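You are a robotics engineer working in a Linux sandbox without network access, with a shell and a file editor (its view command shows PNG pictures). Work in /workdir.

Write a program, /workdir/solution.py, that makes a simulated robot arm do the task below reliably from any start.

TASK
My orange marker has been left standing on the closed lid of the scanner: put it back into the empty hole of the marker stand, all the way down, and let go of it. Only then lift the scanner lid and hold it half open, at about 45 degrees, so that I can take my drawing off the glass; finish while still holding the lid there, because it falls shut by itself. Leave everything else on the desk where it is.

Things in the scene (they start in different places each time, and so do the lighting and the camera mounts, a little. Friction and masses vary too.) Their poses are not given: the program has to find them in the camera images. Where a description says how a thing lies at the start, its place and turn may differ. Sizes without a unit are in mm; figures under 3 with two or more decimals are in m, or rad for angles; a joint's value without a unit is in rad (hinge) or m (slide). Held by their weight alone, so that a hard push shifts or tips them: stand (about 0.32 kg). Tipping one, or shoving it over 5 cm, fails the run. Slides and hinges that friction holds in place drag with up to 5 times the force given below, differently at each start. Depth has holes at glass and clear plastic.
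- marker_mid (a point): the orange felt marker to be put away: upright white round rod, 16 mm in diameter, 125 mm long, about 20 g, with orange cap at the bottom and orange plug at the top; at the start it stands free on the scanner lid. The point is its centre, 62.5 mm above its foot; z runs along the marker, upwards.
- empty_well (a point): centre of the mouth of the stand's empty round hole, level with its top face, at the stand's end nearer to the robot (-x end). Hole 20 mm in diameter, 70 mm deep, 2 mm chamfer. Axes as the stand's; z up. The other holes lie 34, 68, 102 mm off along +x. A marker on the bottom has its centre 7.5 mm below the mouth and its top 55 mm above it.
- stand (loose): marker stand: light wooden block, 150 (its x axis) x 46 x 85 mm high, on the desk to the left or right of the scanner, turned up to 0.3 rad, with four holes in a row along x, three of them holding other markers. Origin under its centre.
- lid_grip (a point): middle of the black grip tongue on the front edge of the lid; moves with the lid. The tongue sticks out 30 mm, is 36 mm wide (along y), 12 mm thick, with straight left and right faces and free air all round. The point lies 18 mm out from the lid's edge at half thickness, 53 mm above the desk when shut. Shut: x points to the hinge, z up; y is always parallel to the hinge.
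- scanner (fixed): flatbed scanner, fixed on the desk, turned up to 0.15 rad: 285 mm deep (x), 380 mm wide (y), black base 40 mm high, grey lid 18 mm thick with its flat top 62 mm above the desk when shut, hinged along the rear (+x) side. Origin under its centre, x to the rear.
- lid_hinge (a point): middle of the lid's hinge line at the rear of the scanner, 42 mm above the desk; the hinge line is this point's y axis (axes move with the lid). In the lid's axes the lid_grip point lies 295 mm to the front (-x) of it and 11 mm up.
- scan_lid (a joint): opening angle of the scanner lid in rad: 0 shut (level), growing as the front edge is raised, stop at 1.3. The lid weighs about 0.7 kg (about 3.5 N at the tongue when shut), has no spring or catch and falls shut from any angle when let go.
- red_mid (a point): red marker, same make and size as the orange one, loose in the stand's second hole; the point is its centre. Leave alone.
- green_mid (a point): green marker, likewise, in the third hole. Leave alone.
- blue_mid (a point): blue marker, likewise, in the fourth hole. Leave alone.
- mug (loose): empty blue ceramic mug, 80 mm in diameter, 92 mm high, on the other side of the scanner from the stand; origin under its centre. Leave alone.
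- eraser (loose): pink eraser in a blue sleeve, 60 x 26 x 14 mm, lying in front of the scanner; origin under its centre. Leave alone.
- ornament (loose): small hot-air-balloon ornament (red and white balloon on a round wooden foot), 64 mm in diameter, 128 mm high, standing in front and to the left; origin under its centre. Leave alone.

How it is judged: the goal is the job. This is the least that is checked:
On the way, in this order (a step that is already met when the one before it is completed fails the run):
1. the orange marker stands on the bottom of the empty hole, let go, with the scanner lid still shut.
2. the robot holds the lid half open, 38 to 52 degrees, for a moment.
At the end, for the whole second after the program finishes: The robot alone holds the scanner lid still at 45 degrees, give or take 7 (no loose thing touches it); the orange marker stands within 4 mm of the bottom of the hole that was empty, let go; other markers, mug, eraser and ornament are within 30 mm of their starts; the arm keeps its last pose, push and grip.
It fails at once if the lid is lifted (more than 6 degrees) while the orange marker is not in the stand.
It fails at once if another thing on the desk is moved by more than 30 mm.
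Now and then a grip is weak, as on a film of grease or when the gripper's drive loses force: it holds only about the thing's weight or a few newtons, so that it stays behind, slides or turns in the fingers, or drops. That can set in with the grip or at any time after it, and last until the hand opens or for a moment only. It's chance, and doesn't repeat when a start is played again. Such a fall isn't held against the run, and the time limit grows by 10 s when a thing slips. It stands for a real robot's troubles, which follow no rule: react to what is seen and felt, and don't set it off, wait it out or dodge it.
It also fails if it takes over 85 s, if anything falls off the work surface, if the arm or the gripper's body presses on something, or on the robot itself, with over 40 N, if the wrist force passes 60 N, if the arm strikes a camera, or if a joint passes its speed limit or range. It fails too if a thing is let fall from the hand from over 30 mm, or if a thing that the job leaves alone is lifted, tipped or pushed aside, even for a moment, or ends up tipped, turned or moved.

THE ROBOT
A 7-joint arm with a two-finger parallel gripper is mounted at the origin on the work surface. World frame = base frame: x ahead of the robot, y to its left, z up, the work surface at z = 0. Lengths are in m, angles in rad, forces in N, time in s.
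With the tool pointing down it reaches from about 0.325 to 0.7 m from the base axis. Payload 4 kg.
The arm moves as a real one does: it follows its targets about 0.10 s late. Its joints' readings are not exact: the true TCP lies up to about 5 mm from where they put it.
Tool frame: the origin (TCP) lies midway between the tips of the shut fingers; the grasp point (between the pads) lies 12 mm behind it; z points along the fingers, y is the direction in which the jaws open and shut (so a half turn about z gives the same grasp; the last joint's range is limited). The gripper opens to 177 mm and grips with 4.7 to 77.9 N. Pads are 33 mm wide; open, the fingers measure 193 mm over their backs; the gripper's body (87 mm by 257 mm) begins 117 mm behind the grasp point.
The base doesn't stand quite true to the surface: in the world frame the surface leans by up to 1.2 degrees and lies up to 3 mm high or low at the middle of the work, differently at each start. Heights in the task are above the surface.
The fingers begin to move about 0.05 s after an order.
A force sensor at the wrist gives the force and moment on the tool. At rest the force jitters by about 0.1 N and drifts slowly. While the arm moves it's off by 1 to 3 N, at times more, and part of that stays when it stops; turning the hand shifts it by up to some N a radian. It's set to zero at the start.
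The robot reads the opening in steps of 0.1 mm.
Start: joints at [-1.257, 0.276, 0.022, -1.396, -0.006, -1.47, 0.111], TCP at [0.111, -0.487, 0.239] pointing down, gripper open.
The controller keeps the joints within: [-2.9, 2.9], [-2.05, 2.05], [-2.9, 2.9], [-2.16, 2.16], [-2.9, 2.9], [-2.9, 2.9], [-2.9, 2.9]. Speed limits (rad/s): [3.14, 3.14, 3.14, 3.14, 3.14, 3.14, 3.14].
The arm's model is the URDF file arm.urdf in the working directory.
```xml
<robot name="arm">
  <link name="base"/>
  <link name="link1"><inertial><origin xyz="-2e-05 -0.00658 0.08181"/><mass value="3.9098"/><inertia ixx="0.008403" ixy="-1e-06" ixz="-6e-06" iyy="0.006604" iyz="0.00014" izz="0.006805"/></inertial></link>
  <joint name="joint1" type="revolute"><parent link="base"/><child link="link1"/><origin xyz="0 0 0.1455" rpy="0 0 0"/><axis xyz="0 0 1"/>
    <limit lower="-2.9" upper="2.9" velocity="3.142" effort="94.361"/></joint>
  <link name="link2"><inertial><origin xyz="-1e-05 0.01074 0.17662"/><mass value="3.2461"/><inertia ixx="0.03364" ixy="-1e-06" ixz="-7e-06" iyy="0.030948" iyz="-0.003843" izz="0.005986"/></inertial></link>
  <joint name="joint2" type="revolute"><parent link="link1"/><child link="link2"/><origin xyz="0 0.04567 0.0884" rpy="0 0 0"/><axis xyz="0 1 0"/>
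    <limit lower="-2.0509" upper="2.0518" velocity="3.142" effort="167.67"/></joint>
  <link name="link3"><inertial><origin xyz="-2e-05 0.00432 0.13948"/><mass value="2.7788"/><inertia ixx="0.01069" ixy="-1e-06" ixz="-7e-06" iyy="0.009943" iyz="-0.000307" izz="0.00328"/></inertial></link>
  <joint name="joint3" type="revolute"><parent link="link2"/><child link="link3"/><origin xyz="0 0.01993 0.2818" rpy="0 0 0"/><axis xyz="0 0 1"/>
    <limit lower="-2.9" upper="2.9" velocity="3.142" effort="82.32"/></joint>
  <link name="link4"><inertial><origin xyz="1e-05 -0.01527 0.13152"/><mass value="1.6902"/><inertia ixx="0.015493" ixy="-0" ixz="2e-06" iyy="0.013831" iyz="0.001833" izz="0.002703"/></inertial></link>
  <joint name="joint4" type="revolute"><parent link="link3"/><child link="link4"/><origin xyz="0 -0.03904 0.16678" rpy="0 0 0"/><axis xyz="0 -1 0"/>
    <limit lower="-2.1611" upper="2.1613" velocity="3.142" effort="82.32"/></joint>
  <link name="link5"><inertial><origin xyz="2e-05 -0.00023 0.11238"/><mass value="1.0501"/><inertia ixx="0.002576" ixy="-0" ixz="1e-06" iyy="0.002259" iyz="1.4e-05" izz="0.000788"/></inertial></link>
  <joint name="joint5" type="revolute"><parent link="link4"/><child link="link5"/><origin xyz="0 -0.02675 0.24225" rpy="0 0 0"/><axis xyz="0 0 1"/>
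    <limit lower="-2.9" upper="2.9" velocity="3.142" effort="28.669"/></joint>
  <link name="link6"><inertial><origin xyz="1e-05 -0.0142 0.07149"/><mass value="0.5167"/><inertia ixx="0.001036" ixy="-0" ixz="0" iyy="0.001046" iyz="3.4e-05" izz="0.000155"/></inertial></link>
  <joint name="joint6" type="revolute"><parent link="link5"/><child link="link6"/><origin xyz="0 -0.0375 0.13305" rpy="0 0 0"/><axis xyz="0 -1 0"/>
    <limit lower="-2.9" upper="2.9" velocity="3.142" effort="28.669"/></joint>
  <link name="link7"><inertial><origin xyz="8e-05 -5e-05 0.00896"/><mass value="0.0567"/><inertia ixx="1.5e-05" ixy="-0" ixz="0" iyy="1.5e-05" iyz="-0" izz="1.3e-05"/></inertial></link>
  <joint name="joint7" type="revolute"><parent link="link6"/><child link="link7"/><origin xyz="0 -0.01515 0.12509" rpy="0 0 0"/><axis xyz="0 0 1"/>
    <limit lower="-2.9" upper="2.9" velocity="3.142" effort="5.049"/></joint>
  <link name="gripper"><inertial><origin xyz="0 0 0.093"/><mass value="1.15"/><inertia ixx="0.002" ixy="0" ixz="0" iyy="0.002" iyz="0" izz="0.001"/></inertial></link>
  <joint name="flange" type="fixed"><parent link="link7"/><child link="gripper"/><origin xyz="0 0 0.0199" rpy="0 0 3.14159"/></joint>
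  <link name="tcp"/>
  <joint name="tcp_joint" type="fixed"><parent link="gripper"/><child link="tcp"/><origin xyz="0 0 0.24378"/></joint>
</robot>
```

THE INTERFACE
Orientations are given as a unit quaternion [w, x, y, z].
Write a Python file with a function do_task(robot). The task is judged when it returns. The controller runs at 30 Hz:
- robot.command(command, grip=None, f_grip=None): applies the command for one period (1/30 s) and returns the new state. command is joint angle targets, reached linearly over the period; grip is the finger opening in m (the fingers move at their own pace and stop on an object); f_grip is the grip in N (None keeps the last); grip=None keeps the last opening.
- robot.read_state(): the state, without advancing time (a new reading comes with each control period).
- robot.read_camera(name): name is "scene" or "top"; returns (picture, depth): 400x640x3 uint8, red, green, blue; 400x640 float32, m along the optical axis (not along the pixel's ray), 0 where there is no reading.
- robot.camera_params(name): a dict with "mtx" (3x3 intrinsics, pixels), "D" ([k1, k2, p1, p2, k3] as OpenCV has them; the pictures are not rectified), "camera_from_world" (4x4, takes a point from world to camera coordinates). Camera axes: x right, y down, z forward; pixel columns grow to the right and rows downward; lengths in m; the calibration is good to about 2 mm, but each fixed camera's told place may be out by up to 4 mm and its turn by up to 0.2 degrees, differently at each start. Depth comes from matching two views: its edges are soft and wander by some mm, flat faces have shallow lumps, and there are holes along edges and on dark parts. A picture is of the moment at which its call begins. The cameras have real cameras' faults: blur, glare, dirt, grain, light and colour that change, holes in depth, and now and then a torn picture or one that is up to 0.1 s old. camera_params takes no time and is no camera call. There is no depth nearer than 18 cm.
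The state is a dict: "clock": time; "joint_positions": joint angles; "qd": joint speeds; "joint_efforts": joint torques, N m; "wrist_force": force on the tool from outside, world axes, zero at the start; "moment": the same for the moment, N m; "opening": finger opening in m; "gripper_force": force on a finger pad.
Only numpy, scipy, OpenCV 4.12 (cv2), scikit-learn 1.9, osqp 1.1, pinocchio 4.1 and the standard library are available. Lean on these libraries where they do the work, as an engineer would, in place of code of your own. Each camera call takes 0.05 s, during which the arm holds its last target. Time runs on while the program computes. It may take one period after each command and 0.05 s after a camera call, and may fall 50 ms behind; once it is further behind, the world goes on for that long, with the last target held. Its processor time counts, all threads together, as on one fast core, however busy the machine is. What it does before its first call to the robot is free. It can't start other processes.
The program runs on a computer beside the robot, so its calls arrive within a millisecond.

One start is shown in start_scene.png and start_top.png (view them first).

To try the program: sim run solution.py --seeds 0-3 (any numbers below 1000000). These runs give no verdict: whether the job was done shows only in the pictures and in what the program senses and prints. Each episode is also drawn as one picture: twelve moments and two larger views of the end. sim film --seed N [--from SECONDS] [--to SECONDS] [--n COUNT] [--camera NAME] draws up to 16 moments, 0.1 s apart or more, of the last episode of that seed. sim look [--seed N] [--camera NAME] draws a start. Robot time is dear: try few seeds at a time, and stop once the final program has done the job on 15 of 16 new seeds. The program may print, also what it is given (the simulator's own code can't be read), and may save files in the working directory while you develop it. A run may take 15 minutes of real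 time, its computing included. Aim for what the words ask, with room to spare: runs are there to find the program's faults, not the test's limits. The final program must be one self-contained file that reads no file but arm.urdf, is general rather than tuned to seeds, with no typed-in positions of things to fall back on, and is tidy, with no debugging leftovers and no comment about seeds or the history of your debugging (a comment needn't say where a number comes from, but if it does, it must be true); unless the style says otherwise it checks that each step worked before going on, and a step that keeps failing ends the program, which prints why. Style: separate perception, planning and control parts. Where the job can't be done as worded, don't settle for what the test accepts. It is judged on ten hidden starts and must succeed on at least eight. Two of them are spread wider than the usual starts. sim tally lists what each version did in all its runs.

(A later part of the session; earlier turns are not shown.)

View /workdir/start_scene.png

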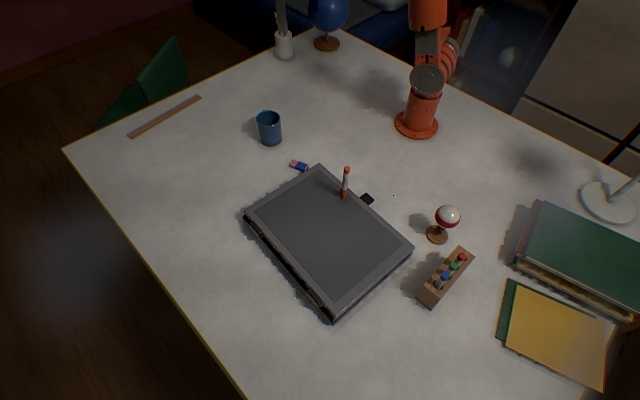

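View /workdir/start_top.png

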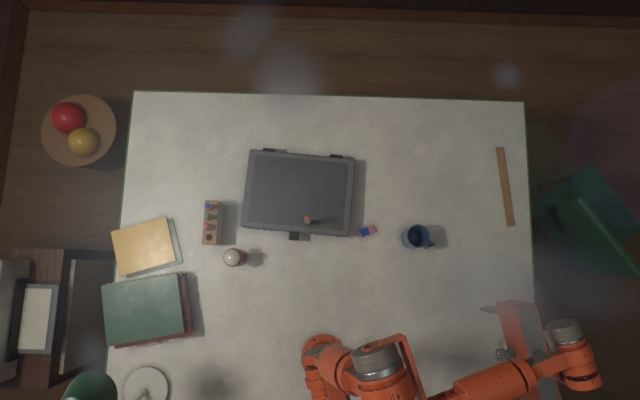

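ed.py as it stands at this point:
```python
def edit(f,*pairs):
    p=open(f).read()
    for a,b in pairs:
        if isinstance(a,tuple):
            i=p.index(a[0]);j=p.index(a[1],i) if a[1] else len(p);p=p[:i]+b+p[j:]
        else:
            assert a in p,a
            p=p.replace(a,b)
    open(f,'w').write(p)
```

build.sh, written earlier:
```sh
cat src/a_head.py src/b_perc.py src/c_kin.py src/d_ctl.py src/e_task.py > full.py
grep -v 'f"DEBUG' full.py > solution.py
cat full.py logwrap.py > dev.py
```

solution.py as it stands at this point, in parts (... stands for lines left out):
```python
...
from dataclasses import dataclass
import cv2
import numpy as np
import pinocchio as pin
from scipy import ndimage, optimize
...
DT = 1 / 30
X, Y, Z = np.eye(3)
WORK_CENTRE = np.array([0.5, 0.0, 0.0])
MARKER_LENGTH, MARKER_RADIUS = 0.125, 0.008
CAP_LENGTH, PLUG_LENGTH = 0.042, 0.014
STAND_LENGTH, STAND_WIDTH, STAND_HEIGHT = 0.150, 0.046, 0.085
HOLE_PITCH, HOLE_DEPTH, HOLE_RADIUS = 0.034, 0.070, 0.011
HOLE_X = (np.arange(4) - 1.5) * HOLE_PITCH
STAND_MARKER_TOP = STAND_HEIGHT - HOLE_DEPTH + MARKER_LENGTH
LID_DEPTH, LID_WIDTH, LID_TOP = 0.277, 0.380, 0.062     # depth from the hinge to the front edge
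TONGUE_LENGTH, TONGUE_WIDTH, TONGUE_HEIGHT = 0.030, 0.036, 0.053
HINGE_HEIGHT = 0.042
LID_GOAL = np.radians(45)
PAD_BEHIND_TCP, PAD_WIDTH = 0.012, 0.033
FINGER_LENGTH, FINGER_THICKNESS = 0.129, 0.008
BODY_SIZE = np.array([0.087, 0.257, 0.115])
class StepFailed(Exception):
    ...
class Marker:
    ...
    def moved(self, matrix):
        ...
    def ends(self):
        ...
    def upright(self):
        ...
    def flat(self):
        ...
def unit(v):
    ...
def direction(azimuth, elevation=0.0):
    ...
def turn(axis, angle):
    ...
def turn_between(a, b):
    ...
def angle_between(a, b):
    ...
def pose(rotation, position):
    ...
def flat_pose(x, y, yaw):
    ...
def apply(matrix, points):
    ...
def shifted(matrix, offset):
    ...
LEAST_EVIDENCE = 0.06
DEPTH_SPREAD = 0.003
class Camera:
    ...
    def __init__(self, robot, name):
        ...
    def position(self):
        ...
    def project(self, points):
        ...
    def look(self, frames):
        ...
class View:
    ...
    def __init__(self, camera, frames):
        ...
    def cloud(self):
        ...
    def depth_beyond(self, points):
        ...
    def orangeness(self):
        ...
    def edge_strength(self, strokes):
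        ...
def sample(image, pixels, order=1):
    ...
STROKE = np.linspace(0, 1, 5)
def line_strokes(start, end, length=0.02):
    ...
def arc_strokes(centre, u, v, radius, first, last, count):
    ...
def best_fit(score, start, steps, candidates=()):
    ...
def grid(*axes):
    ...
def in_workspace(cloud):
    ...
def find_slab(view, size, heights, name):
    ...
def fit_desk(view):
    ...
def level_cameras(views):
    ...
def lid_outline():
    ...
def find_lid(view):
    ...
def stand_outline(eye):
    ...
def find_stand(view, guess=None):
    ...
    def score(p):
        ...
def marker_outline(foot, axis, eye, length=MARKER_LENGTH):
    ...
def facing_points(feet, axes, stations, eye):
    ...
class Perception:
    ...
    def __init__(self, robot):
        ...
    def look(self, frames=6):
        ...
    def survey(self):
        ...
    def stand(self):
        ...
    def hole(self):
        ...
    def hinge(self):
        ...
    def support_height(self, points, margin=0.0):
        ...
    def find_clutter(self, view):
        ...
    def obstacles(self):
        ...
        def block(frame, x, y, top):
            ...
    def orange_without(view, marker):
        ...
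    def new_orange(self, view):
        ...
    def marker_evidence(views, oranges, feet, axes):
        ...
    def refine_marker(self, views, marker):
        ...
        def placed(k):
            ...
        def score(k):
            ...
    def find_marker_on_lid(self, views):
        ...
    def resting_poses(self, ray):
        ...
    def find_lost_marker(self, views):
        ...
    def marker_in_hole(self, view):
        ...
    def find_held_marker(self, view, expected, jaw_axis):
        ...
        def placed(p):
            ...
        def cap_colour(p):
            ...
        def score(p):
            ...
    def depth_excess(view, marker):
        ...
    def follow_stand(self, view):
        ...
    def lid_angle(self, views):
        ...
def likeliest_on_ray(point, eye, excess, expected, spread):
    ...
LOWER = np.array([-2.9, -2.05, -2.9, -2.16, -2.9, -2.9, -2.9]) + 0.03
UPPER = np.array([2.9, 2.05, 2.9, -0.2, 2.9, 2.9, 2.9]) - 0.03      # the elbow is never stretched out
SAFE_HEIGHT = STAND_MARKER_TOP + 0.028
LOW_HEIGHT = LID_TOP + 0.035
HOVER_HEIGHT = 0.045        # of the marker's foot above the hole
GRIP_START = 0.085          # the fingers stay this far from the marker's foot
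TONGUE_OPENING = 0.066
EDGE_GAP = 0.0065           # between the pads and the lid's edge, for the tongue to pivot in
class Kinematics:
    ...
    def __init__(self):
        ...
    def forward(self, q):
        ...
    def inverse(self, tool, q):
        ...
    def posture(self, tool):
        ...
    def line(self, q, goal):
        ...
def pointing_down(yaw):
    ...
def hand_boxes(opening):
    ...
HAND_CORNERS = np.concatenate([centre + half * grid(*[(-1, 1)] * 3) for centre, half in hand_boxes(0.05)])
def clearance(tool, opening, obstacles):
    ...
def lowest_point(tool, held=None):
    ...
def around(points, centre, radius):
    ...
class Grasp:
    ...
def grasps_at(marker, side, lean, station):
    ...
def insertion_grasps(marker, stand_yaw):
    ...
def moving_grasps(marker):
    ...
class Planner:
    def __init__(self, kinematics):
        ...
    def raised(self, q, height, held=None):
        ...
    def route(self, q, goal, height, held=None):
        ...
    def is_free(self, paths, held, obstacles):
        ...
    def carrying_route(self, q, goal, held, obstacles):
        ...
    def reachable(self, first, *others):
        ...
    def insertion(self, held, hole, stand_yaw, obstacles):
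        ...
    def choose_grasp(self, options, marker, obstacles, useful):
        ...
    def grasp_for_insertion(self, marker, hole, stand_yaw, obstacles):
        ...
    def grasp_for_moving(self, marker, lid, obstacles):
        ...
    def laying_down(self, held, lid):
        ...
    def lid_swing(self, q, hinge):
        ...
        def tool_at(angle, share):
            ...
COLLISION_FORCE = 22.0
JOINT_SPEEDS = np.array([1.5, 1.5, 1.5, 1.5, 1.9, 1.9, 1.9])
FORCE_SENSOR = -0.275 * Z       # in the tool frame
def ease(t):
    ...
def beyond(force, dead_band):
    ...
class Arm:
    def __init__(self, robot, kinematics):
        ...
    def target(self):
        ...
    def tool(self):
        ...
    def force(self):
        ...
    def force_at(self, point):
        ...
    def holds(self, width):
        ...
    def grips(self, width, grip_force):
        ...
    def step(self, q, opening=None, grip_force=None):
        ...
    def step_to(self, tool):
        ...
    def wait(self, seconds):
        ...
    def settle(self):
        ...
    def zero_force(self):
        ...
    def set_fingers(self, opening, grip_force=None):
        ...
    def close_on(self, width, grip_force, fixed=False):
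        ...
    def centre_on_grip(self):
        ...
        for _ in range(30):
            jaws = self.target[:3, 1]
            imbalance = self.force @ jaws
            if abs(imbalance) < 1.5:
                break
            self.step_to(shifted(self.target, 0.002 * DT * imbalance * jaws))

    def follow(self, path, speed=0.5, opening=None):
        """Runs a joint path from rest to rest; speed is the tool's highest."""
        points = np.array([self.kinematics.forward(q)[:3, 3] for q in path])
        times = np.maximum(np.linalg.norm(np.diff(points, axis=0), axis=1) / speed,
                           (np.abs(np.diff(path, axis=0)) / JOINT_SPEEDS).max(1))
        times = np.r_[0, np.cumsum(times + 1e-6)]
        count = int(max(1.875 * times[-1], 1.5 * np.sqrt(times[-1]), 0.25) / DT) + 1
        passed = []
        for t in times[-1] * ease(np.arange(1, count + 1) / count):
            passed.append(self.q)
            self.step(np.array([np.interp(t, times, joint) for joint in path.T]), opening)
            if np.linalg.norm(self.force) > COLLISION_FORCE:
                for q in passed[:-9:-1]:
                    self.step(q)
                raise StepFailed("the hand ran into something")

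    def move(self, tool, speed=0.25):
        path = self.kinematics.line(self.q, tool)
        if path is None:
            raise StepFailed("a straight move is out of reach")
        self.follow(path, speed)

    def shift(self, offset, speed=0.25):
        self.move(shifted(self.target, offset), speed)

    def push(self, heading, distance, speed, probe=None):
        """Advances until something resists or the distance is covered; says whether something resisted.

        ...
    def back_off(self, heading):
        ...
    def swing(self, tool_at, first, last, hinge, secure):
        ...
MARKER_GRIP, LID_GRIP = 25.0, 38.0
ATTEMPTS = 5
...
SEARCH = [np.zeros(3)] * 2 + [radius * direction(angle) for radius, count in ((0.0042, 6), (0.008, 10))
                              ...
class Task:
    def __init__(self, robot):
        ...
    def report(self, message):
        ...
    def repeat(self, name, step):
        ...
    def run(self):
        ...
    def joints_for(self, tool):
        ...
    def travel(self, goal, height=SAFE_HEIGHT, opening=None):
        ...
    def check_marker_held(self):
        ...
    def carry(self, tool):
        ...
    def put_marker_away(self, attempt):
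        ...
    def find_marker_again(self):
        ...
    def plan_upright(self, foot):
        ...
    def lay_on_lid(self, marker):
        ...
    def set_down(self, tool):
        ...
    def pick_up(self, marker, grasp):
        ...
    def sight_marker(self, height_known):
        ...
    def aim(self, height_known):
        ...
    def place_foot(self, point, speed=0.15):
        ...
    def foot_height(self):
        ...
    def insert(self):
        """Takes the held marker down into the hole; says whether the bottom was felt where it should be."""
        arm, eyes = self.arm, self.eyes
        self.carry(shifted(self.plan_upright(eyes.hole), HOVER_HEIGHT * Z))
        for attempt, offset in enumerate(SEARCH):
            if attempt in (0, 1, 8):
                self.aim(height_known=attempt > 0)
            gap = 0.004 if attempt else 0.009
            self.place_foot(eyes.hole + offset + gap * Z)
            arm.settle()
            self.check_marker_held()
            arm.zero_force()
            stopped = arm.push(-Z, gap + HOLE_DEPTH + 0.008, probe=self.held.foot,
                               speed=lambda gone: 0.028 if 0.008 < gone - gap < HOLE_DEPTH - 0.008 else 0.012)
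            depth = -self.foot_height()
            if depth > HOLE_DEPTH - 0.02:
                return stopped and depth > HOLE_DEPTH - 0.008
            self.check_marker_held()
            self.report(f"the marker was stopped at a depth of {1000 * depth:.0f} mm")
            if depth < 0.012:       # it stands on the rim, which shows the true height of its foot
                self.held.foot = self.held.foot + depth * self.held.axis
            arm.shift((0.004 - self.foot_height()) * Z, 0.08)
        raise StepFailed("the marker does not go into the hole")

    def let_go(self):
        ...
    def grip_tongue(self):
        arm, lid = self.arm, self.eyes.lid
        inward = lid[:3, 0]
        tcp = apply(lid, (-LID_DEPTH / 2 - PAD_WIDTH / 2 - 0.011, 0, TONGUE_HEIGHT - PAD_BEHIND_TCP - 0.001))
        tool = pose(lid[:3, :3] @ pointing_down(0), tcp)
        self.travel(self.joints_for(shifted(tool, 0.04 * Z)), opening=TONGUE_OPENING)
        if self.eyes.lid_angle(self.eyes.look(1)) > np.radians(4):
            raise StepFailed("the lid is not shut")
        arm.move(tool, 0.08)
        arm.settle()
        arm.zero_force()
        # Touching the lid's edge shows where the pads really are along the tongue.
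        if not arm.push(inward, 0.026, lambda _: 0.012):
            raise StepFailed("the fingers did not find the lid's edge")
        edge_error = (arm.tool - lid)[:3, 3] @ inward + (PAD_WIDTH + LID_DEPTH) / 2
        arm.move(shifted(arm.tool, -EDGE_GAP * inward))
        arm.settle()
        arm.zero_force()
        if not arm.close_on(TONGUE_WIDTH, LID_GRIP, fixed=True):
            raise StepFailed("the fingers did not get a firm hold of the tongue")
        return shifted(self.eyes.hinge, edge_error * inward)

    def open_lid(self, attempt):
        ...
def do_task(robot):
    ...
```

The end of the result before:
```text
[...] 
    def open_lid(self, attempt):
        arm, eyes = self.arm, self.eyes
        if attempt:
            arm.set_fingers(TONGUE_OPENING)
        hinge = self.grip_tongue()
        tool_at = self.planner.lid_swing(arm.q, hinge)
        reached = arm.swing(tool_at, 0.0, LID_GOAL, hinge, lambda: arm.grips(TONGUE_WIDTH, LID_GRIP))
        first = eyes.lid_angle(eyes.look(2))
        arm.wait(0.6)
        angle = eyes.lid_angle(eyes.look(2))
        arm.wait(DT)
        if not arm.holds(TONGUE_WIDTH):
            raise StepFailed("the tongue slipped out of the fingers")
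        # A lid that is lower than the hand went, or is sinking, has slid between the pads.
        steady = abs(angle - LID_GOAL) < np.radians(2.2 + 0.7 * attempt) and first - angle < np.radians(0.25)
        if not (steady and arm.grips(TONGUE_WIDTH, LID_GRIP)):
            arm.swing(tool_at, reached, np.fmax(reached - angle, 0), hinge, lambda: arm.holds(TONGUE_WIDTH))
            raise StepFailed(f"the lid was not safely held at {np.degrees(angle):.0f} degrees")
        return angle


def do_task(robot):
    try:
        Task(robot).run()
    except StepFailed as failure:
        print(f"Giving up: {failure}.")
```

```bash
cd /workdir; python3 - <<'E'
from ed import edit
edit('src/e_task.py',("PAD_WIDTH / 2 - 0.011,","PAD_WIDTH / 2 - 0.014,"),("arm.push(inward, 0.026,","arm.push(inward, 0.028,"),
("                return stopped and depth > HOLE_DEPTH - 0.008","                return stopped and depth > HOLE_DEPTH - 0.009"))
edit('src/d_ctl.py',("path, speed=0.5, opening","path, speed, opening"),("def shift(self, offset, speed=0.25)","def shift(self, offset, speed)"))
E
sh build.sh; grep -n -i "debug\|seed" solution.py; sed -n '1,/^# -* control/p' solution.py | sed -n '1,330p'
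```

```bash
cd /workdir; sed -n '1,/^# -* control/p' solution.py | sed -n '331,720p'; for n in $(grep -oP '^\s*def \K\w+|^[A-Z_]+(?= =|,)' solution.py | sort -u); do c=$(grep -cw $n solution.py); [ $c -lt 2 ] && echo unused $n; done
```

```text
"""Put the orange marker back into its stand, then hold the scanner lid half open.

Perception  finds the desk, scanner, stand and marker in the two cameras.
Planning    turns them into tool poses and joint paths.
Control     runs the paths and the force-guided moves.
Task        puts the steps in order, checks each one and repeats it if it failed.

All positions are in the desk frame (the base frame levelled to the desk), in m.
"""
from dataclasses import dataclass

import cv2
import numpy as np
import pinocchio as pin
from scipy import ndimage, optimize

cv2.setNumThreads(1)

DT = 1 / 30
X, Y, Z = np.eye(3)
WORK_CENTRE = np.array([0.5, 0.0, 0.0])

MARKER_LENGTH, MARKER_RADIUS = 0.125, 0.008
CAP_LENGTH, PLUG_LENGTH = 0.042, 0.014
STAND_LENGTH, STAND_WIDTH, STAND_HEIGHT = 0.150, 0.046, 0.085
HOLE_PITCH, HOLE_DEPTH, HOLE_RADIUS = 0.034, 0.070, 0.011
HOLE_X = (np.arange(4) - 1.5) * HOLE_PITCH
STAND_MARKER_TOP = STAND_HEIGHT - HOLE_DEPTH + MARKER_LENGTH
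LID_DEPTH, LID_WIDTH, LID_TOP = 0.277, 0.380, 0.062     # depth from the hinge to the front edge
TONGUE_LENGTH, TONGUE_WIDTH, TONGUE_HEIGHT = 0.030, 0.036, 0.053
HINGE_HEIGHT = 0.042
LID_GOAL = np.radians(45)
PAD_BEHIND_TCP, PAD_WIDTH = 0.012, 0.033
FINGER_LENGTH, FINGER_THICKNESS = 0.129, 0.008
BODY_SIZE = np.array([0.087, 0.257, 0.115])


class StepFailed(Exception):
    """A step cannot be completed; the message says why."""


@dataclass
class Marker:
    """Where the marker is: the centre of its cap end, and the direction from there to its plug."""
    foot: np.ndarray
    axis: np.ndarray

    def moved(self, matrix):
        return Marker(apply(matrix, self.foot), matrix[:3, :3] @ self.axis)

    @property
    def ends(self):
        return np.array([self.foot, self.foot + MARKER_LENGTH * self.axis])

    @property
    def upright(self):
        return self.axis[2] > 0.99

    @property
    def flat(self):
        return abs(self.axis[2]) < 0.01


def unit(v):
    return v / (np.linalg.norm(v, axis=-1, keepdims=True) + 1e-12)


def direction(azimuth, elevation=0.0):
    return np.stack(np.broadcast_arrays(np.cos(azimuth) * np.cos(elevation),
                                        np.sin(azimuth) * np.cos(elevation), np.sin(elevation)), -1)


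def turn(axis, angle):
    return pin.exp3(np.asarray(axis, float) * angle)


def turn_between(a, b):
    """The smallest rotation that takes unit vector a to unit vector b."""
    axis = np.cross(a, b)
    sine = np.linalg.norm(axis)
    return np.eye(3) if sine < 1e-9 else turn(axis / sine, np.arctan2(sine, a @ b))


def angle_between(a, b):
    return np.arccos(np.clip(a @ b, -1, 1))


def pose(rotation, position):
    matrix = np.eye(4)
    matrix[:3, :3], matrix[:3, 3] = rotation, position
    return matrix


def flat_pose(x, y, yaw):
    return pose(turn(Z, yaw), (x, y, 0))


def apply(matrix, points):
    return np.asarray(points) @ matrix[:3, :3].T + matrix[:3, 3]


def shifted(matrix, offset):
    return pose(matrix[:3, :3], matrix[:3, 3] + offset)


# ------------------------------------------------------------------ perception

LEAST_EVIDENCE = 0.06
DEPTH_SPREAD = 0.003


class Camera:
    """A fixed camera: its lens model and its pose in the desk frame."""

    def __init__(self, robot, name):
        self.robot, self.name = robot, name
        params = robot.camera_params(name)
        self.matrix = np.array(params["mtx"], float)
        self.distortion = np.array(params["D"], float)
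        self.pose = np.linalg.inv(params["camera_from_world"])
        self.depth_scale = 1.0
        pixels = np.mgrid[:400, :640][::-1].reshape(2, -1).T.astype(np.float32)
        ideal = cv2.undistortPoints(pixels[:, None], self.matrix, self.distortion)[:, 0]
        self.rays = np.c_[ideal, np.ones(len(ideal))].reshape(400, 640, 3).astype(np.float32)

    @property
    def position(self):
        return self.pose[:3, 3]

    def project(self, points):
        local = (np.asarray(points) - self.position) @ self.pose[:3, :3]
        x, y = local[..., 0] / local[..., 2], local[..., 1] / local[..., 2]
        k1, k2, p1, p2, k3 = self.distortion
        r2 = x * x + y * y
        radial = 1 + r2 * (k1 + r2 * (k2 + r2 * k3))
        distorted = np.stack([x * radial + 2 * p1 * x * y + p2 * (r2 + 2 * x * x),
                              y * radial + 2 * p2 * x * y + p1 * (r2 + 2 * y * y)], -1)
        return distorted * self.matrix.diagonal()[:2] + self.matrix[:2, 2]

    def look(self, frames):
        return View(self, [self.robot.read_camera(self.name) for _ in range(frames)])


class View:
    """Several frames of one camera merged into one picture and one depth map."""

    def __init__(self, camera, frames):
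        self.camera = camera
        pictures = [p * np.float32(100 / max(p[::8, ::8].mean(), 1)) for p, _ in frames]
        self.picture = sum(pictures)
        if len(pictures) > 2:       # without each pixel's extremes, a torn frame does no harm
            self.picture -= np.maximum.reduce(pictures) + np.minimum.reduce(pictures)
        self.picture /= len(pictures) - 2 * (len(pictures) > 2)
        readings = sum((d > 0).astype(np.float32) for _, d in frames)
        self.depth = sum(d for _, d in frames) / np.maximum(readings, 1)
        self.depth[readings < len(frames) / 3] = np.nan

    def cloud(self):
        """One point per pixel, NaN where there is no depth."""
        local = self.camera.rays * (self.depth * np.float32(self.camera.depth_scale))[..., None]
        return cv2.transform(local, self.camera.pose[:3])

    def depth_beyond(self, points):
        """How much farther than each point the depth reads in its direction; NaN without a reading."""
        camera = self.camera
        return (sample(self.depth, camera.project(points), 0) * camera.depth_scale
                - (points - camera.position) @ camera.pose[:3, 2])

    def orangeness(self):
        """How much more orange each pixel is than its surroundings."""
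        red, green, blue = cv2.split(self.picture)
        share = (red - (green + blue) / 2) / (red + green + blue + 30)
        coarse = cv2.medianBlur(np.ascontiguousarray(share[::8, ::8]), 5)
        return np.minimum(share - cv2.resize(coarse, share.shape[::-1]), 0.3)

    def edge_strength(self, strokes):
        """Colour step across each stroke, a short 3-D polyline of shape (..., points, 3)."""
        pixels = self.camera.project(strokes)
        across = unit(np.gradient(pixels, axis=-2))[..., ::-1] * (1, -1)
        probes = np.stack([pixels + s * across for s in (0.5, -0.5, 1.1, -1.1)])
        colours = np.stack([sample(self.picture[..., c], probes) for c in range(3)], -1)
        step = (colours[0] - colours[1] + 0.5 * (colours[2] - colours[3])).mean(-2)
        return np.sqrt(np.linalg.norm(step, axis=-1) + 2)


def sample(image, pixels, order=1):
    return ndimage.map_coordinates(image, [pixels[..., 1], pixels[..., 0]], order=order, mode="nearest")


STROKE = np.linspace(0, 1, 5)


def line_strokes(start, end, length=0.02):
    start, end = np.array(start, float), np.array(end, float)
    count = max(1, round(np.linalg.norm(end - start) / length))
    share = (np.arange(count)[:, None] + 0.1 + 0.8 * STROKE) / count
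    return start + share[..., None] * (end - start)


def arc_strokes(centre, u, v, radius, first, last, count):
    angle = first + (last - first) * (np.arange(count)[:, None] + STROKE)[..., None] / count
    return centre + radius * (np.cos(angle) * u + np.sin(angle) * v)


def best_fit(score, start, steps, candidates=()):
    """Maximises score near start, trying the candidate offsets first."""
    start, steps = np.array(start, float), np.array(steps, float)
    start = max([start] + [start + c for c in candidates], key=score)
    simplex = np.vstack([np.zeros(len(start)), np.eye(len(start))])
    result = optimize.minimize(lambda k: -score(start + k * steps), simplex[0], method="Nelder-Mead",
                               options=dict(initial_simplex=simplex, xatol=0.04, fatol=1, maxfev=200))
    return start + result.x * steps


def grid(*axes):
    return np.stack(np.meshgrid(*axes, indexing="ij"), -1).reshape(-1, len(axes))


def in_workspace(cloud):
    return (cloud[..., 0] > 0.2) & (cloud[..., 0] < 0.9) & (np.abs(cloud[..., 1]) < 0.6)


def find_slab(view, size, heights, name):
    """Rough x, y and yaw of a free-standing rectangle whose top lies at heights = (least, usual, most)."""
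    cell, border = 0.004, 0.016
    xs, ys = np.arange(0.15, 0.95, cell), np.arange(-0.68, 0.68, cell)
    pixels = view.camera.project(grid(xs, ys, [heights[1]])).reshape(len(xs), len(ys), 2)
    height = sample(view.cloud()[..., 2], pixels, 0)
    votes = np.where((height > heights[0]) & (height < heights[2]), 1, -1) * np.isfinite(height)
    span = int((max(size) * 0.65 + border) / cell)
    offsets = grid(*[np.arange(-span, span + 1) * cell] * 2)
    best = (0.0, None)
    for yaw in np.arange(-0.52, 0.53, 0.04):
        outside = (np.abs(offsets @ turn(Z, yaw)[:2, :2]) - np.divide(size, 2)).max(1)
        inner, ring = outside < 0, (outside >= 0) & (outside < border)
        template = (inner / inner.sum() - ring / ring.sum()).reshape(2 * span + 1, -1) / 2
        match = cv2.filter2D(votes.astype(np.float32), -1, template, borderType=cv2.BORDER_CONSTANT)
        _, quality, _, (column, row) = cv2.minMaxLoc(match)
        if quality > best[0]:
            best = quality, np.array([xs[row], ys[column], yaw])
    if best[0] < 0.5:
        raise StepFailed(f"the {name} was not found")
    return best[1]


def fit_desk(view):
    """Normal of the desk and its height at the middle of the work, as this camera sees them."""
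    cloud = view.cloud()[::2, ::2]
    points = cloud[in_workspace(cloud) & (np.abs(cloud[..., 2]) < 0.035)] - WORK_CENTRE
    if len(points) < 1000:
        raise StepFailed(f"the {view.camera.name} camera does not see the desk")
    terms = np.c_[points[:, :2], np.ones(len(points))]
    near = np.ones(len(points), bool)
    for tolerance in (0.012, 0.006, 0.004, 0.004):
        plane = np.linalg.lstsq(terms[near], points[near, 2], rcond=None)[0]
        near = np.abs(terms @ plane - points[:, 2]) < tolerance
    return unit(np.array([-plane[0], -plane[1], 1])), plane[2]


def level_cameras(views):
    """Moves the cameras' poses into the desk frame and returns that frame's pose in the world."""
    normals = []
    for view in views:
        camera = view.camera
        normal, height = fit_desk(view)
        # The desk's apparent height is mostly an error of the depth's scale.
        camera.depth_scale = 1 + 0.65 * height / camera.position[2]
        normal, height = fit_desk(view)
        levelling = turn_between(normal, Z)
        camera.pose = pose(levelling, WORK_CENTRE - levelling @ (WORK_CENTRE + height * Z)) @ camera.pose
        normals.append(normal)
    lean = turn_between(Z, unit(sum(normals)))
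    return pose(lean, WORK_CENTRE - lean @ WORK_CENTRE)


def lid_outline():
    """Outline of the shut lid and its tongue from above (lid's centre as origin)."""
    x, y = LID_DEPTH / 2, LID_WIDTH / 2
    tip, side = -x - TONGUE_LENGTH, TONGUE_WIDTH / 2
    strokes = [line_strokes((x, -y, LID_TOP), (x, y, LID_TOP)),
               line_strokes((tip, -side, TONGUE_HEIGHT), (tip, side, TONGUE_HEIGHT), 0.005)]
    for s in (-1, 1):
        strokes += [line_strokes((-x, s * side, HINGE_HEIGHT), (-x, s * y, HINGE_HEIGHT)),
                    line_strokes((-x, s * y, LID_TOP), (x, s * y, LID_TOP)),
                    line_strokes((tip, s * side, TONGUE_HEIGHT), (-x, s * side, TONGUE_HEIGHT), 0.005)]
    return np.concatenate(strokes)


def find_lid(view):
    """The shut lid's x, y and yaw, from the top camera."""
    guess = find_slab(view, (LID_DEPTH, LID_WIDTH), (LID_TOP - 0.025, LID_TOP, LID_TOP + 0.014), "scanner")
    outline = lid_outline()
    offsets = np.linspace(-0.009, 0.009, 7)
    return best_fit(lambda p: view.edge_strength(apply(flat_pose(*p), outline)).sum(),
                    guess, (0.002, 0.002, 0.01), grid(offsets, offsets, (-0.02, 0, 0.02)))


def stand_outline(eye):
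    """Edges of the stand that can be seen from eye (stand frame)."""
    x, y, z = STAND_LENGTH / 2, STAND_WIDTH / 2, STAND_HEIGHT
    corners = np.array([(-x, -y, 0), (x, -y, 0), (x, y, 0), (-x, y, 0)])
    facing = [-eye[1] > y, eye[0] > x, eye[1] > y, -eye[0] > x]
    strokes = []
    for k in range(4):
        a, b = corners[k], corners[(k + 1) % 4]
        strokes.append(line_strokes(a + z * Z, b + z * Z, 0.012))
        if facing[k]:
            strokes.append(line_strokes(a, b))
        if facing[k] or facing[k - 1]:
            strokes.append(line_strokes(a, a + z * Z))
    strokes += [arc_strokes(np.array([HOLE_X[0], 0, z]), X, Y, HOLE_RADIUS, 0, 2 * np.pi, 8)] * 2
    strokes = np.concatenate(strokes)

    # Strokes behind the three standing markers are left out.
    middle = strokes[:, 2]
    sight = eye - middle
    rise = np.linspace(z, STAND_MARKER_TOP, 15)[:, None] - middle[:, 2]
    track = middle[:, :2] + (rise / sight[:, 2])[..., None] * sight[:, :2]
    gaps = [np.linalg.norm(track - (hole, 0), axis=-1).min(0) for hole in HOLE_X[1:]]
    return strokes[np.min(gaps, 0) > MARKER_RADIUS + 0.004]


def find_stand(view, guess=None):
    """The stand's x, y and yaw."""
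    if guess is None:
        guess = find_slab(view, (STAND_LENGTH, STAND_WIDTH), (0.068, STAND_HEIGHT, 0.16), "marker stand")
    outline = stand_outline(apply(np.linalg.inv(flat_pose(*guess)), view.camera.position))

    def score(p):
        return view.edge_strength(apply(flat_pose(*p), outline)).sum()
```

```text

    offsets = np.linspace(-0.009, 0.009, 7)
    return best_fit(score, guess, (0.002, 0.002, 0.02), grid(offsets, offsets, (-0.04, 0, 0.04)))


def marker_outline(foot, axis, eye, length=MARKER_LENGTH):
    """Edges of the first length of a marker as seen from eye."""
    side = unit(np.cross(axis, eye - foot))
    front = np.cross(side, axis)
    strokes = []
    for s in (-1, 1):
        edge = foot + s * MARKER_RADIUS * side
        strokes.append(line_strokes(edge, edge + CAP_LENGTH * axis, 0.01))
        strokes.append(line_strokes(edge + CAP_LENGTH * axis, edge + length * axis, 0.015))
    near_end = np.sign(axis @ (eye - foot))     # the end that faces the eye shows its far rim
    rings = [(0, near_end), (CAP_LENGTH, 1)]
    if length == MARKER_LENGTH:
        rings += [(length - PLUG_LENGTH, 1), (length, -near_end)]
    for height, way in rings:
        strokes.append(arc_strokes(foot + height * axis, way * front, side, MARKER_RADIUS, -1.1, 1.1, 3))
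    return np.concatenate(strokes)


def facing_points(feet, axes, stations, eye):
    """Points on the side of each marker that faces eye, at the given distances from its foot."""
    sight = eye - feet
    front = unit(sight - (sight * axes).sum(-1, keepdims=True) * axes)
    return (feet + MARKER_RADIUS * front)[..., None, :] + np.array(stations)[:, None] * axes[..., None, :]


class Perception:
    """What the cameras know about the desk. The arm must be out of sight when this is made."""

    def __init__(self, robot):
        self.top, self.side = Camera(robot, "top"), Camera(robot, "scene")
        self.survey()

    def look(self, frames=6):
        return self.top.look(frames), self.side.look(frames)

    def survey(self):
        views = top_view, side_view = self.look(8)
        self.world_from_desk = level_cameras(views)

        # The cameras are made to agree on where the stand is, each giving way by half.
        from_top = find_stand(top_view)
        from_side = find_stand(side_view, from_top)
        half = np.r_[(from_side - from_top)[:2] / 2, 0]
        self.top.pose, self.side.pose = shifted(self.top.pose, half), shifted(self.side.pose, -half)
        self.stand_place = from_side - half
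        self.lid = flat_pose(*find_lid(top_view))

        self.first_marker = self.find_marker_on_lid(views)
        self.fixed_orange = {view.camera: self.orange_without(view, self.first_marker) for view in views}
        self.clutter = self.find_clutter(top_view)

    @property
    def stand(self):
        return flat_pose(*self.stand_place)

    @property
    def hole(self):
        return apply(self.stand, (HOLE_X[0], 0, STAND_HEIGHT))

    @property
    def hinge(self):
        return self.lid @ pose(np.eye(3), (LID_DEPTH / 2, 0, HINGE_HEIGHT))

    def support_height(self, points, margin=0.0):
        """Height of the desk, lid or stand under each point."""
        height = np.zeros(points.shape[:-1])
        for frame, size, top in ((self.lid, (LID_DEPTH, LID_WIDTH), LID_TOP),
                                 (self.stand, (STAND_LENGTH, STAND_WIDTH), STAND_HEIGHT)):
            local = apply(np.linalg.inv(frame), points)[..., :2]
            height[(np.abs(local) < np.divide(size, 2) + margin).all(-1)] = top
        return height

    def find_clutter(self, view):
        """Points on everything but the desk, the scanner, the stand and the markers."""
        cloud = view.cloud()
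        height = cv2.medianBlur(np.nan_to_num(cloud[..., 2]), 3)
        points = cloud[in_workspace(cloud) & (height > 0.009) & (height < 0.22)]
        return points[self.support_height(points, 0.018) == 0]

    def obstacles(self):
        """Points on everything that the hand must keep clear of."""
        def block(frame, x, y, top):
            points = grid(np.linspace(-x, x, int(x / 0.003)), np.linspace(-y, y, int(y / 0.003)),
                          np.arange(top, 0, -0.01))
            outside = (np.abs(points) >= (x, y, top)).any(1)
            return apply(frame, points[outside])

        tongue = self.lid @ flat_pose(-(LID_DEPTH + TONGUE_LENGTH) / 2, 0, 0)
        markers = [block(self.stand @ flat_pose(x, 0, 0), 0.0095, 0.0095, STAND_MARKER_TOP)
                   for x in HOLE_X[1:]]
        return np.concatenate([self.clutter, block(self.lid, LID_DEPTH / 2, LID_WIDTH / 2, LID_TOP),
                               block(tongue, TONGUE_LENGTH / 2, TONGUE_WIDTH / 2, LID_TOP),
                               block(self.stand, STAND_LENGTH / 2, STAND_WIDTH / 2, STAND_HEIGHT),
                               *markers])

    @staticmethod
    def orange_without(view, marker):
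        """The orange that belongs to other things than the marker."""
        orange = cv2.dilate(np.maximum(view.orangeness(), 0), np.ones((3, 3)))
        foot, top = np.round(view.camera.project(marker.ends)).astype(int).tolist()
        return cv2.line(orange, foot, top, 0, 13)

    def new_orange(self, view):
        return np.maximum(view.orangeness() - self.fixed_orange[view.camera], 0)

    @staticmethod
    def marker_evidence(views, oranges, feet, axes):
        """For each supposed marker, how well the pictures show its cap, body and plug."""
        # Three stations on the cap, three on the white body, one on the plug and one past each end.
        stations = (0.008, 0.021, 0.034, 0.054, 0.076, 0.098, 0.120, -0.014, 0.155)
        weights = np.array([0.33, 0.34, 0.33, -0.25, -0.25, -0.25, 0.8, -0.2, -0.2])
        score = 0
        for view, orange in zip(views, oranges):
            camera = view.camera
            points = facing_points(feet, axes, stations, camera.position)
            points[:, 6] = (points[:, 6] + feet + stations[6] * axes) / 2     # from above, the plug's end shows
            seen_through = np.clip(np.nan_to_num(view.depth_beyond(points[:, :7])) / 0.04 - 0.2, 0, 1)
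            score = score + sample(orange, camera.project(points)) @ weights - 0.25 * seen_through.mean(1)
        return score

    def refine_marker(self, views, marker):
        """Fits the marker's outline; one that stands or lies flat keeps its height and slope."""
        start = np.r_[marker.foot, np.arctan2(marker.axis[1], marker.axis[0]), np.arcsin(marker.axis[2])]
        free = [0, 1] if marker.upright else [0, 1, 3] if marker.flat else [0, 1, 2, 3, 4]
        steps = np.eye(5)[free] * (0.002, 0.002, 0.002, 0.03, 0.03)

        def placed(k):
            p = start + k @ steps
            return Marker(p[:3], direction(*p[3:]))

        def score(k):
            m = placed(k)
            return sum(view.edge_strength(marker_outline(m.foot, m.axis, view.camera.position)).sum()
                       for view in views) - 0.3 * k @ k

        offsets = grid(range(-2, 3), range(-2, 3), *[[0]] * (len(free) - 2))
        return placed(best_fit(score, np.zeros(len(free)), np.ones(len(free)), offsets))

    def find_marker_on_lid(self, views):
        feet = apply(self.lid, grid(np.arange(-LID_DEPTH / 2, LID_DEPTH / 2, 0.003),
                                    np.arange(-LID_WIDTH / 2, LID_WIDTH / 2, 0.003), [LID_TOP]))
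        score = self.marker_evidence(views, [view.orangeness() for view in views], feet,
                                     np.broadcast_to(Z, feet.shape))
        if score.max() < LEAST_EVIDENCE:
            raise StepFailed("the orange marker was not found on the lid")
        return self.refine_marker(views, Marker(feet[score.argmax()], Z))

    def resting_poses(self, ray):
        """Feet and axes of markers that rest on something, with cap or plug on a ray of the top camera."""
        azimuths = np.radians(np.arange(0, 360, 4))
        slopes = np.radians([-40, -30, -20, 0, 25, 35, 45, 55, 65, 75])
        axes = np.vstack([direction(*grid(azimuths, slopes).T), Z])
        index, stations, levels = grid(range(len(axes)), (CAP_LENGTH / 2, MARKER_LENGTH - PLUG_LENGTH / 2),
                                       (0, LID_TOP, STAND_HEIGHT)).T
        axes = axes[index.astype(int)]
        rise = axes[:, 2]
        lift = MARKER_RADIUS * np.sqrt(1 - rise ** 2)
        heights = levels + lift - MARKER_LENGTH * np.minimum(rise, 0) + stations * rise
        eye = self.top.position
        feet = eye + ((heights - eye[2]) / ray[2])[:, None] * ray - stations[:, None] * axes
        along = feet[:, None] + np.linspace(0, MARKER_LENGTH, 9)[:, None] * axes[:, None]
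        gaps = along[..., 2] - lift[:, None] - self.support_height(along, -0.004)
        rests = np.abs(gaps.min(1)) < 0.006
        # One that leans needs a second support away from its lower end.
        upper_gap = np.where(rise > 0, gaps[:, 3:].min(1), gaps[:, :6].min(1))
        propped = (upper_gap < 0.014) | (rise > 0.99)
        return feet[rests], axes[rests], propped[rests]

    def find_lost_marker(self, views):
        """The marker wherever it stands, lies or leans, or None."""
        oranges = [self.new_orange(view) for view in views]
        spots = cv2.GaussianBlur(oranges[0], (0, 0), 1.5)
        rays = self.top.rays @ self.top.pose[:3, :3].T
        on_desk = self.top.position - rays * (self.top.position[2] / rays[..., 2:])
        reach = np.linalg.norm(on_desk[..., :2], axis=-1)
        spots[(reach < 0.22) | (reach > 0.9) | (on_desk[..., 0] < 0.12)] = 0
        best, best_score = None, LEAST_EVIDENCE
        for _ in range(5):
            column, row = cv2.minMaxLoc(spots)[3]
            cv2.circle(spots, (column, row), 5, 0, -1)
            feet, axes, propped = self.resting_poses(rays[row, column])
            leaning = (np.abs(axes[:, 2]) > 0.01) & (axes[:, 2] < 0.99)
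            score = self.marker_evidence(views, oranges, feet, axes) - 0.03 * leaning - 0.08 * ~propped
            if len(score) and score.max() > best_score:
                best, best_score = Marker(feet[score.argmax()], axes[score.argmax()]), score.max()
        return best and self.refine_marker(views, best)

    def marker_in_hole(self, view):
        """Whether the marker shows up to the height that it has when it is all the way down, and no higher."""
        camera = view.camera
        heights = np.arange(STAND_HEIGHT + 0.025, STAND_MARKER_TOP + 0.08, 0.002)
        points = facing_points(self.hole * (1, 1, 0), Z, heights, camera.position)
        orange = sample(self.new_orange(view), camera.project(points)) > 0.05
        excess = view.depth_beyond(points)
        plug = np.abs(heights - (STAND_MARKER_TOP - PLUG_LENGTH / 2)) < 0.009
        there, behind = np.abs(excess) < 0.025, excess > 0.05
        # Colour stands in for missing depth, but not where the depth shows the desk behind.
        seen = there[plug].sum() >= 4 or (orange[plug].sum() >= 4 and behind[plug].sum() < 2)
        too_high = orange & ~behind & (heights > STAND_MARKER_TOP + 0.045)
        return seen and too_high.sum() < 3

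    def find_held_marker(self, view, expected, jaw_axis):
        """The held marker as it shows in the side camera's picture, or None.

        The picture leaves its distance open: the true foot lies on the ray through the one returned.
        """
        eye = self.side.position
        across = unit(np.cross(Z, eye - expected.foot))
        pivot = expected.foot + 0.8 * MARKER_LENGTH * expected.axis
        orange = np.maximum(view.orangeness() - 0.5 * self.fixed_orange[view.camera], 0)

        def placed(p):
            axis = turn(jaw_axis, p[2]) @ expected.axis
            return Marker(pivot + p[0] * across + (p[1] - 0.8 * MARKER_LENGTH) * axis, axis)

        def cap_colour(p):
            m = placed(p)
            points = facing_points(m.foot, m.axis, (0.006, 0.021, 0.036, 0.052, -0.011), eye)
            return sample(orange, self.side.project(points)) @ (0.33, 0.34, 0.33, -0.3, -0.3)

        def score(p):
            m = placed(p)
            edges = view.edge_strength(marker_outline(m.foot, m.axis, eye, 0.07)).sum()
            return edges + 60 * cap_colour(p) - 15 * abs(p[2])

        guesses = grid(np.arange(-0.009, 0.01, 0.003), np.arange(-0.044, 0.03, 0.004),
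                       np.radians([-24, -16, -8, 0, 8, 16, 24]))
        guess = max(guesses, key=lambda p: cap_colour(p) - 0.15 * abs(p[2]))
        fit = best_fit(score, guess, (0.0015, 0.002, 0.03),
                       grid((-0.002, 0, 0.002), (-0.004, -0.002, 0, 0.002, 0.004), [0]))
        return placed(fit) if cap_colour(fit) > 0.03 else None

    @staticmethod
    def depth_excess(view, marker):
        """How much farther than the given marker the depth reads on its body; NaN without readings."""
        excess = view.depth_beyond(facing_points(marker.foot, marker.axis, np.arange(0.028, 0.064, 0.003),
                                                 view.camera.position))
        excess = excess[np.abs(excess) < 0.03]
        # A thin rod's depth blends a little with what lies behind it.
        return np.median(excess) - 0.003 if len(excess) > 5 else np.nan

    def follow_stand(self, view):
        """Takes over the stand's new place if the side camera shows that it has been shifted."""
        place = find_stand(view, self.stand_place)
        if np.linalg.norm(apply(flat_pose(*place), (HOLE_X[0], 0, STAND_HEIGHT)) - self.hole) > 0.002:
            self.stand_place = place

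    def lid_angle(self, views):
        """The lid's opening angle, from the depth of its top face; NaN if it is not seen."""
        points = np.concatenate([view.cloud()[::2, ::2].reshape(-1, 3) for view in views])
        x, y, z = apply(np.linalg.inv(self.hinge), points).T
        radius = np.hypot(x, z)
        near = (np.abs(y) < 0.45 * LID_WIDTH) & (radius > 0.1) & (radius < 0.9 * LID_DEPTH) & (x < 0)
        angles = np.arctan2(z[near], -x[near]) - np.arcsin((LID_TOP - HINGE_HEIGHT) / radius[near])
        counts, edges = np.histogram(angles, np.arange(-0.07, 1.4, 0.035))
        if counts.max() < 50:
            return np.nan
        return np.median(angles[np.abs(angles - edges[counts.argmax()] - 0.0175) < 0.06])


def likeliest_on_ray(point, eye, excess, expected, spread):
    """Weighs a point seen from eye, whose depth read excess farther, against the expected one.

    Returns the likeliest point on the ray and its misfit in standard deviations.
    """
    ray = unit(point - eye)
    slopes, residuals = ray / spread, (point - expected) / spread
    if np.isfinite(excess):
        slopes, residuals = np.r_[slopes, 1 / DEPTH_SPREAD], np.r_[residuals, -excess / DEPTH_SPREAD]
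    slide = -(residuals @ slopes) / (slopes @ slopes)
    return point + slide * ray, np.linalg.norm(residuals + slide * slopes)


# -------------------------------------------------------------------- planning

LOWER = np.array([-2.9, -2.05, -2.9, -2.16, -2.9, -2.9, -2.9]) + 0.03
UPPER = np.array([2.9, 2.05, 2.9, -0.2, 2.9, 2.9, 2.9]) - 0.03      # the elbow is never stretched out
SAFE_HEIGHT = STAND_MARKER_TOP + 0.028
LOW_HEIGHT = LID_TOP + 0.035
HOVER_HEIGHT = 0.045        # of the marker's foot above the hole
GRIP_START = 0.085          # the fingers stay this far from the marker's foot
TONGUE_OPENING = 0.066
EDGE_GAP = 0.0065           # between the pads and the lid's edge, for the tongue to pivot in


class Kinematics:
    """The arm's model, with tool poses in the desk frame."""

    def __init__(self):
        self.model = pin.buildModelFromUrdf("arm.urdf")
        self.data = self.model.createData()
        self.frame = self.model.getFrameId("tcp")
        self.world_from_desk = np.eye(4)

    def forward(self, q):
        pin.framesForwardKinematics(self.model, self.data, q)
        return np.linalg.solve(self.world_from_desk, self.data.oMf[self.frame].homogeneous)

    def inverse(self, tool, q):
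        """Joint angles near q that reach the tool pose, or None."""
        goal = self.world_from_desk @ tool
        for _ in range(40):
            jacobian = pin.computeFrameJacobian(self.model, self.data, q, self.frame,
                                                pin.LOCAL_WORLD_ALIGNED)
            now = pin.updateFramePlacement(self.model, self.data, self.frame)
            error = np.r_[goal[:3, 3] - now.translation, pin.log3(goal[:3, :3] @ now.rotation.T)]
            if np.abs(error).max() < 2e-5:
                return q
            # A costly third joint keeps the elbow up.
            weighted = jacobian * (1, 1, 0.05, 1, 1, 1, 1)
            step = weighted.T @ np.linalg.solve(weighted @ jacobian.T + 1e-5 * np.eye(6), error)
            q = np.clip(q + step / max(1, np.abs(step).max() / 0.3), LOWER, UPPER)
        return None

    def posture(self, tool):
        """Elbow-up joint angles for a tool pose, or None."""
        azimuth = np.arctan2(tool[1, 3], tool[0, 3])
        levelled = turn_between(tool[:3, 2], -Z) @ tool[:3, 0]
        twist = (azimuth - np.arctan2(levelled[1], levelled[0]) + np.pi) % (2 * np.pi) - np.pi
        return self.inverse(tool, np.clip([azimuth, 0.4, 0, -1.4, 0, -1.35, twist], LOWER, UPPER))

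    def line(self, q, goal):
        """Joint path that takes the tool from q to the goal pose in a straight line, or None."""
        start = self.forward(q)
        offset = goal[:3, 3] - start[:3, 3]
        rotation = pin.log3(goal[:3, :3] @ start[:3, :3].T)
        count = int(max(np.linalg.norm(offset) / 0.01, np.linalg.norm(rotation) / 0.04)) + 2
        path = [q]
        for s in np.linspace(0, 1, count)[1:]:
            q = self.inverse(pose(pin.exp3(s * rotation) @ start[:3, :3], start[:3, 3] + s * offset), q)
            if q is None or np.abs(q - path[-1]).max() > 0.3:
                return None
            path.append(q)
        return np.array(path)


def pointing_down(yaw):
    return turn(Z, yaw) @ np.diag([1.0, -1.0, -1.0])


def hand_boxes(opening):
    """Centres and half sizes, in the tool frame, of the two fingers, the body and the wrist."""
    finger = np.array([PAD_WIDTH, FINGER_THICKNESS, FINGER_LENGTH]) / 2
    return [(np.array([0, s * (opening / 2 + finger[1]), -finger[2]]), finger) for s in (-1, 1)] + [
        (-(FINGER_LENGTH + BODY_SIZE[2] / 2) * Z, BODY_SIZE / 2), (-0.34 * Z, np.array([0.06, 0.06, 0.1]))]


HAND_CORNERS = np.concatenate([centre + half * grid(*[(-1, 1)] * 3) for centre, half in hand_boxes(0.05)])


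def clearance(tool, opening, obstacles):
    """Least distance between the hand and the obstacle points."""
    local = apply(np.linalg.inv(tool), obstacles)
    return min((np.abs(local - centre) - half).max(1).min() for centre, half in hand_boxes(opening))


def lowest_point(tool, held=None):
    points = HAND_CORNERS if held is None else np.vstack([HAND_CORNERS, held.ends])
    return apply(tool, points)[:, 2].min()


def around(points, centre, radius):
    """The points within radius of centre, and one far above so that there always is one."""
    return np.vstack([points[np.linalg.norm(points - centre, axis=1) < radius], centre + Z])


@dataclass
class Grasp:
    approach: np.ndarray
    tool: np.ndarray
    opening: float
    held: Marker        # the marker in the tool frame


def grasps_at(marker, side, lean, station):
    """Grasps with the hand leaning from the marker's axis towards side, the fingers ending at station."""
    # How far the fingers reach past the marker's axis; under a lying marker there is no room.
    overhang = MARKER_RADIUS - 0.001 if marker.flat else 0.013
    pointing = -np.cos(lean) * marker.axis - np.sin(lean) * side
    jaws = np.cross(marker.axis, side)
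    tcp = (marker.foot + (station + PAD_WIDTH / 2 * abs(np.sin(lean))) * marker.axis
           + (PAD_WIDTH / 2 * abs(np.cos(lean)) - overhang) * side)
    retreat = 0.04 * Z if marker.flat else -0.062 * pointing
    for flip in (1, -1):
        tool = pose(np.c_[np.cross(flip * jaws, pointing), flip * jaws, pointing], tcp)
unused do_task
```

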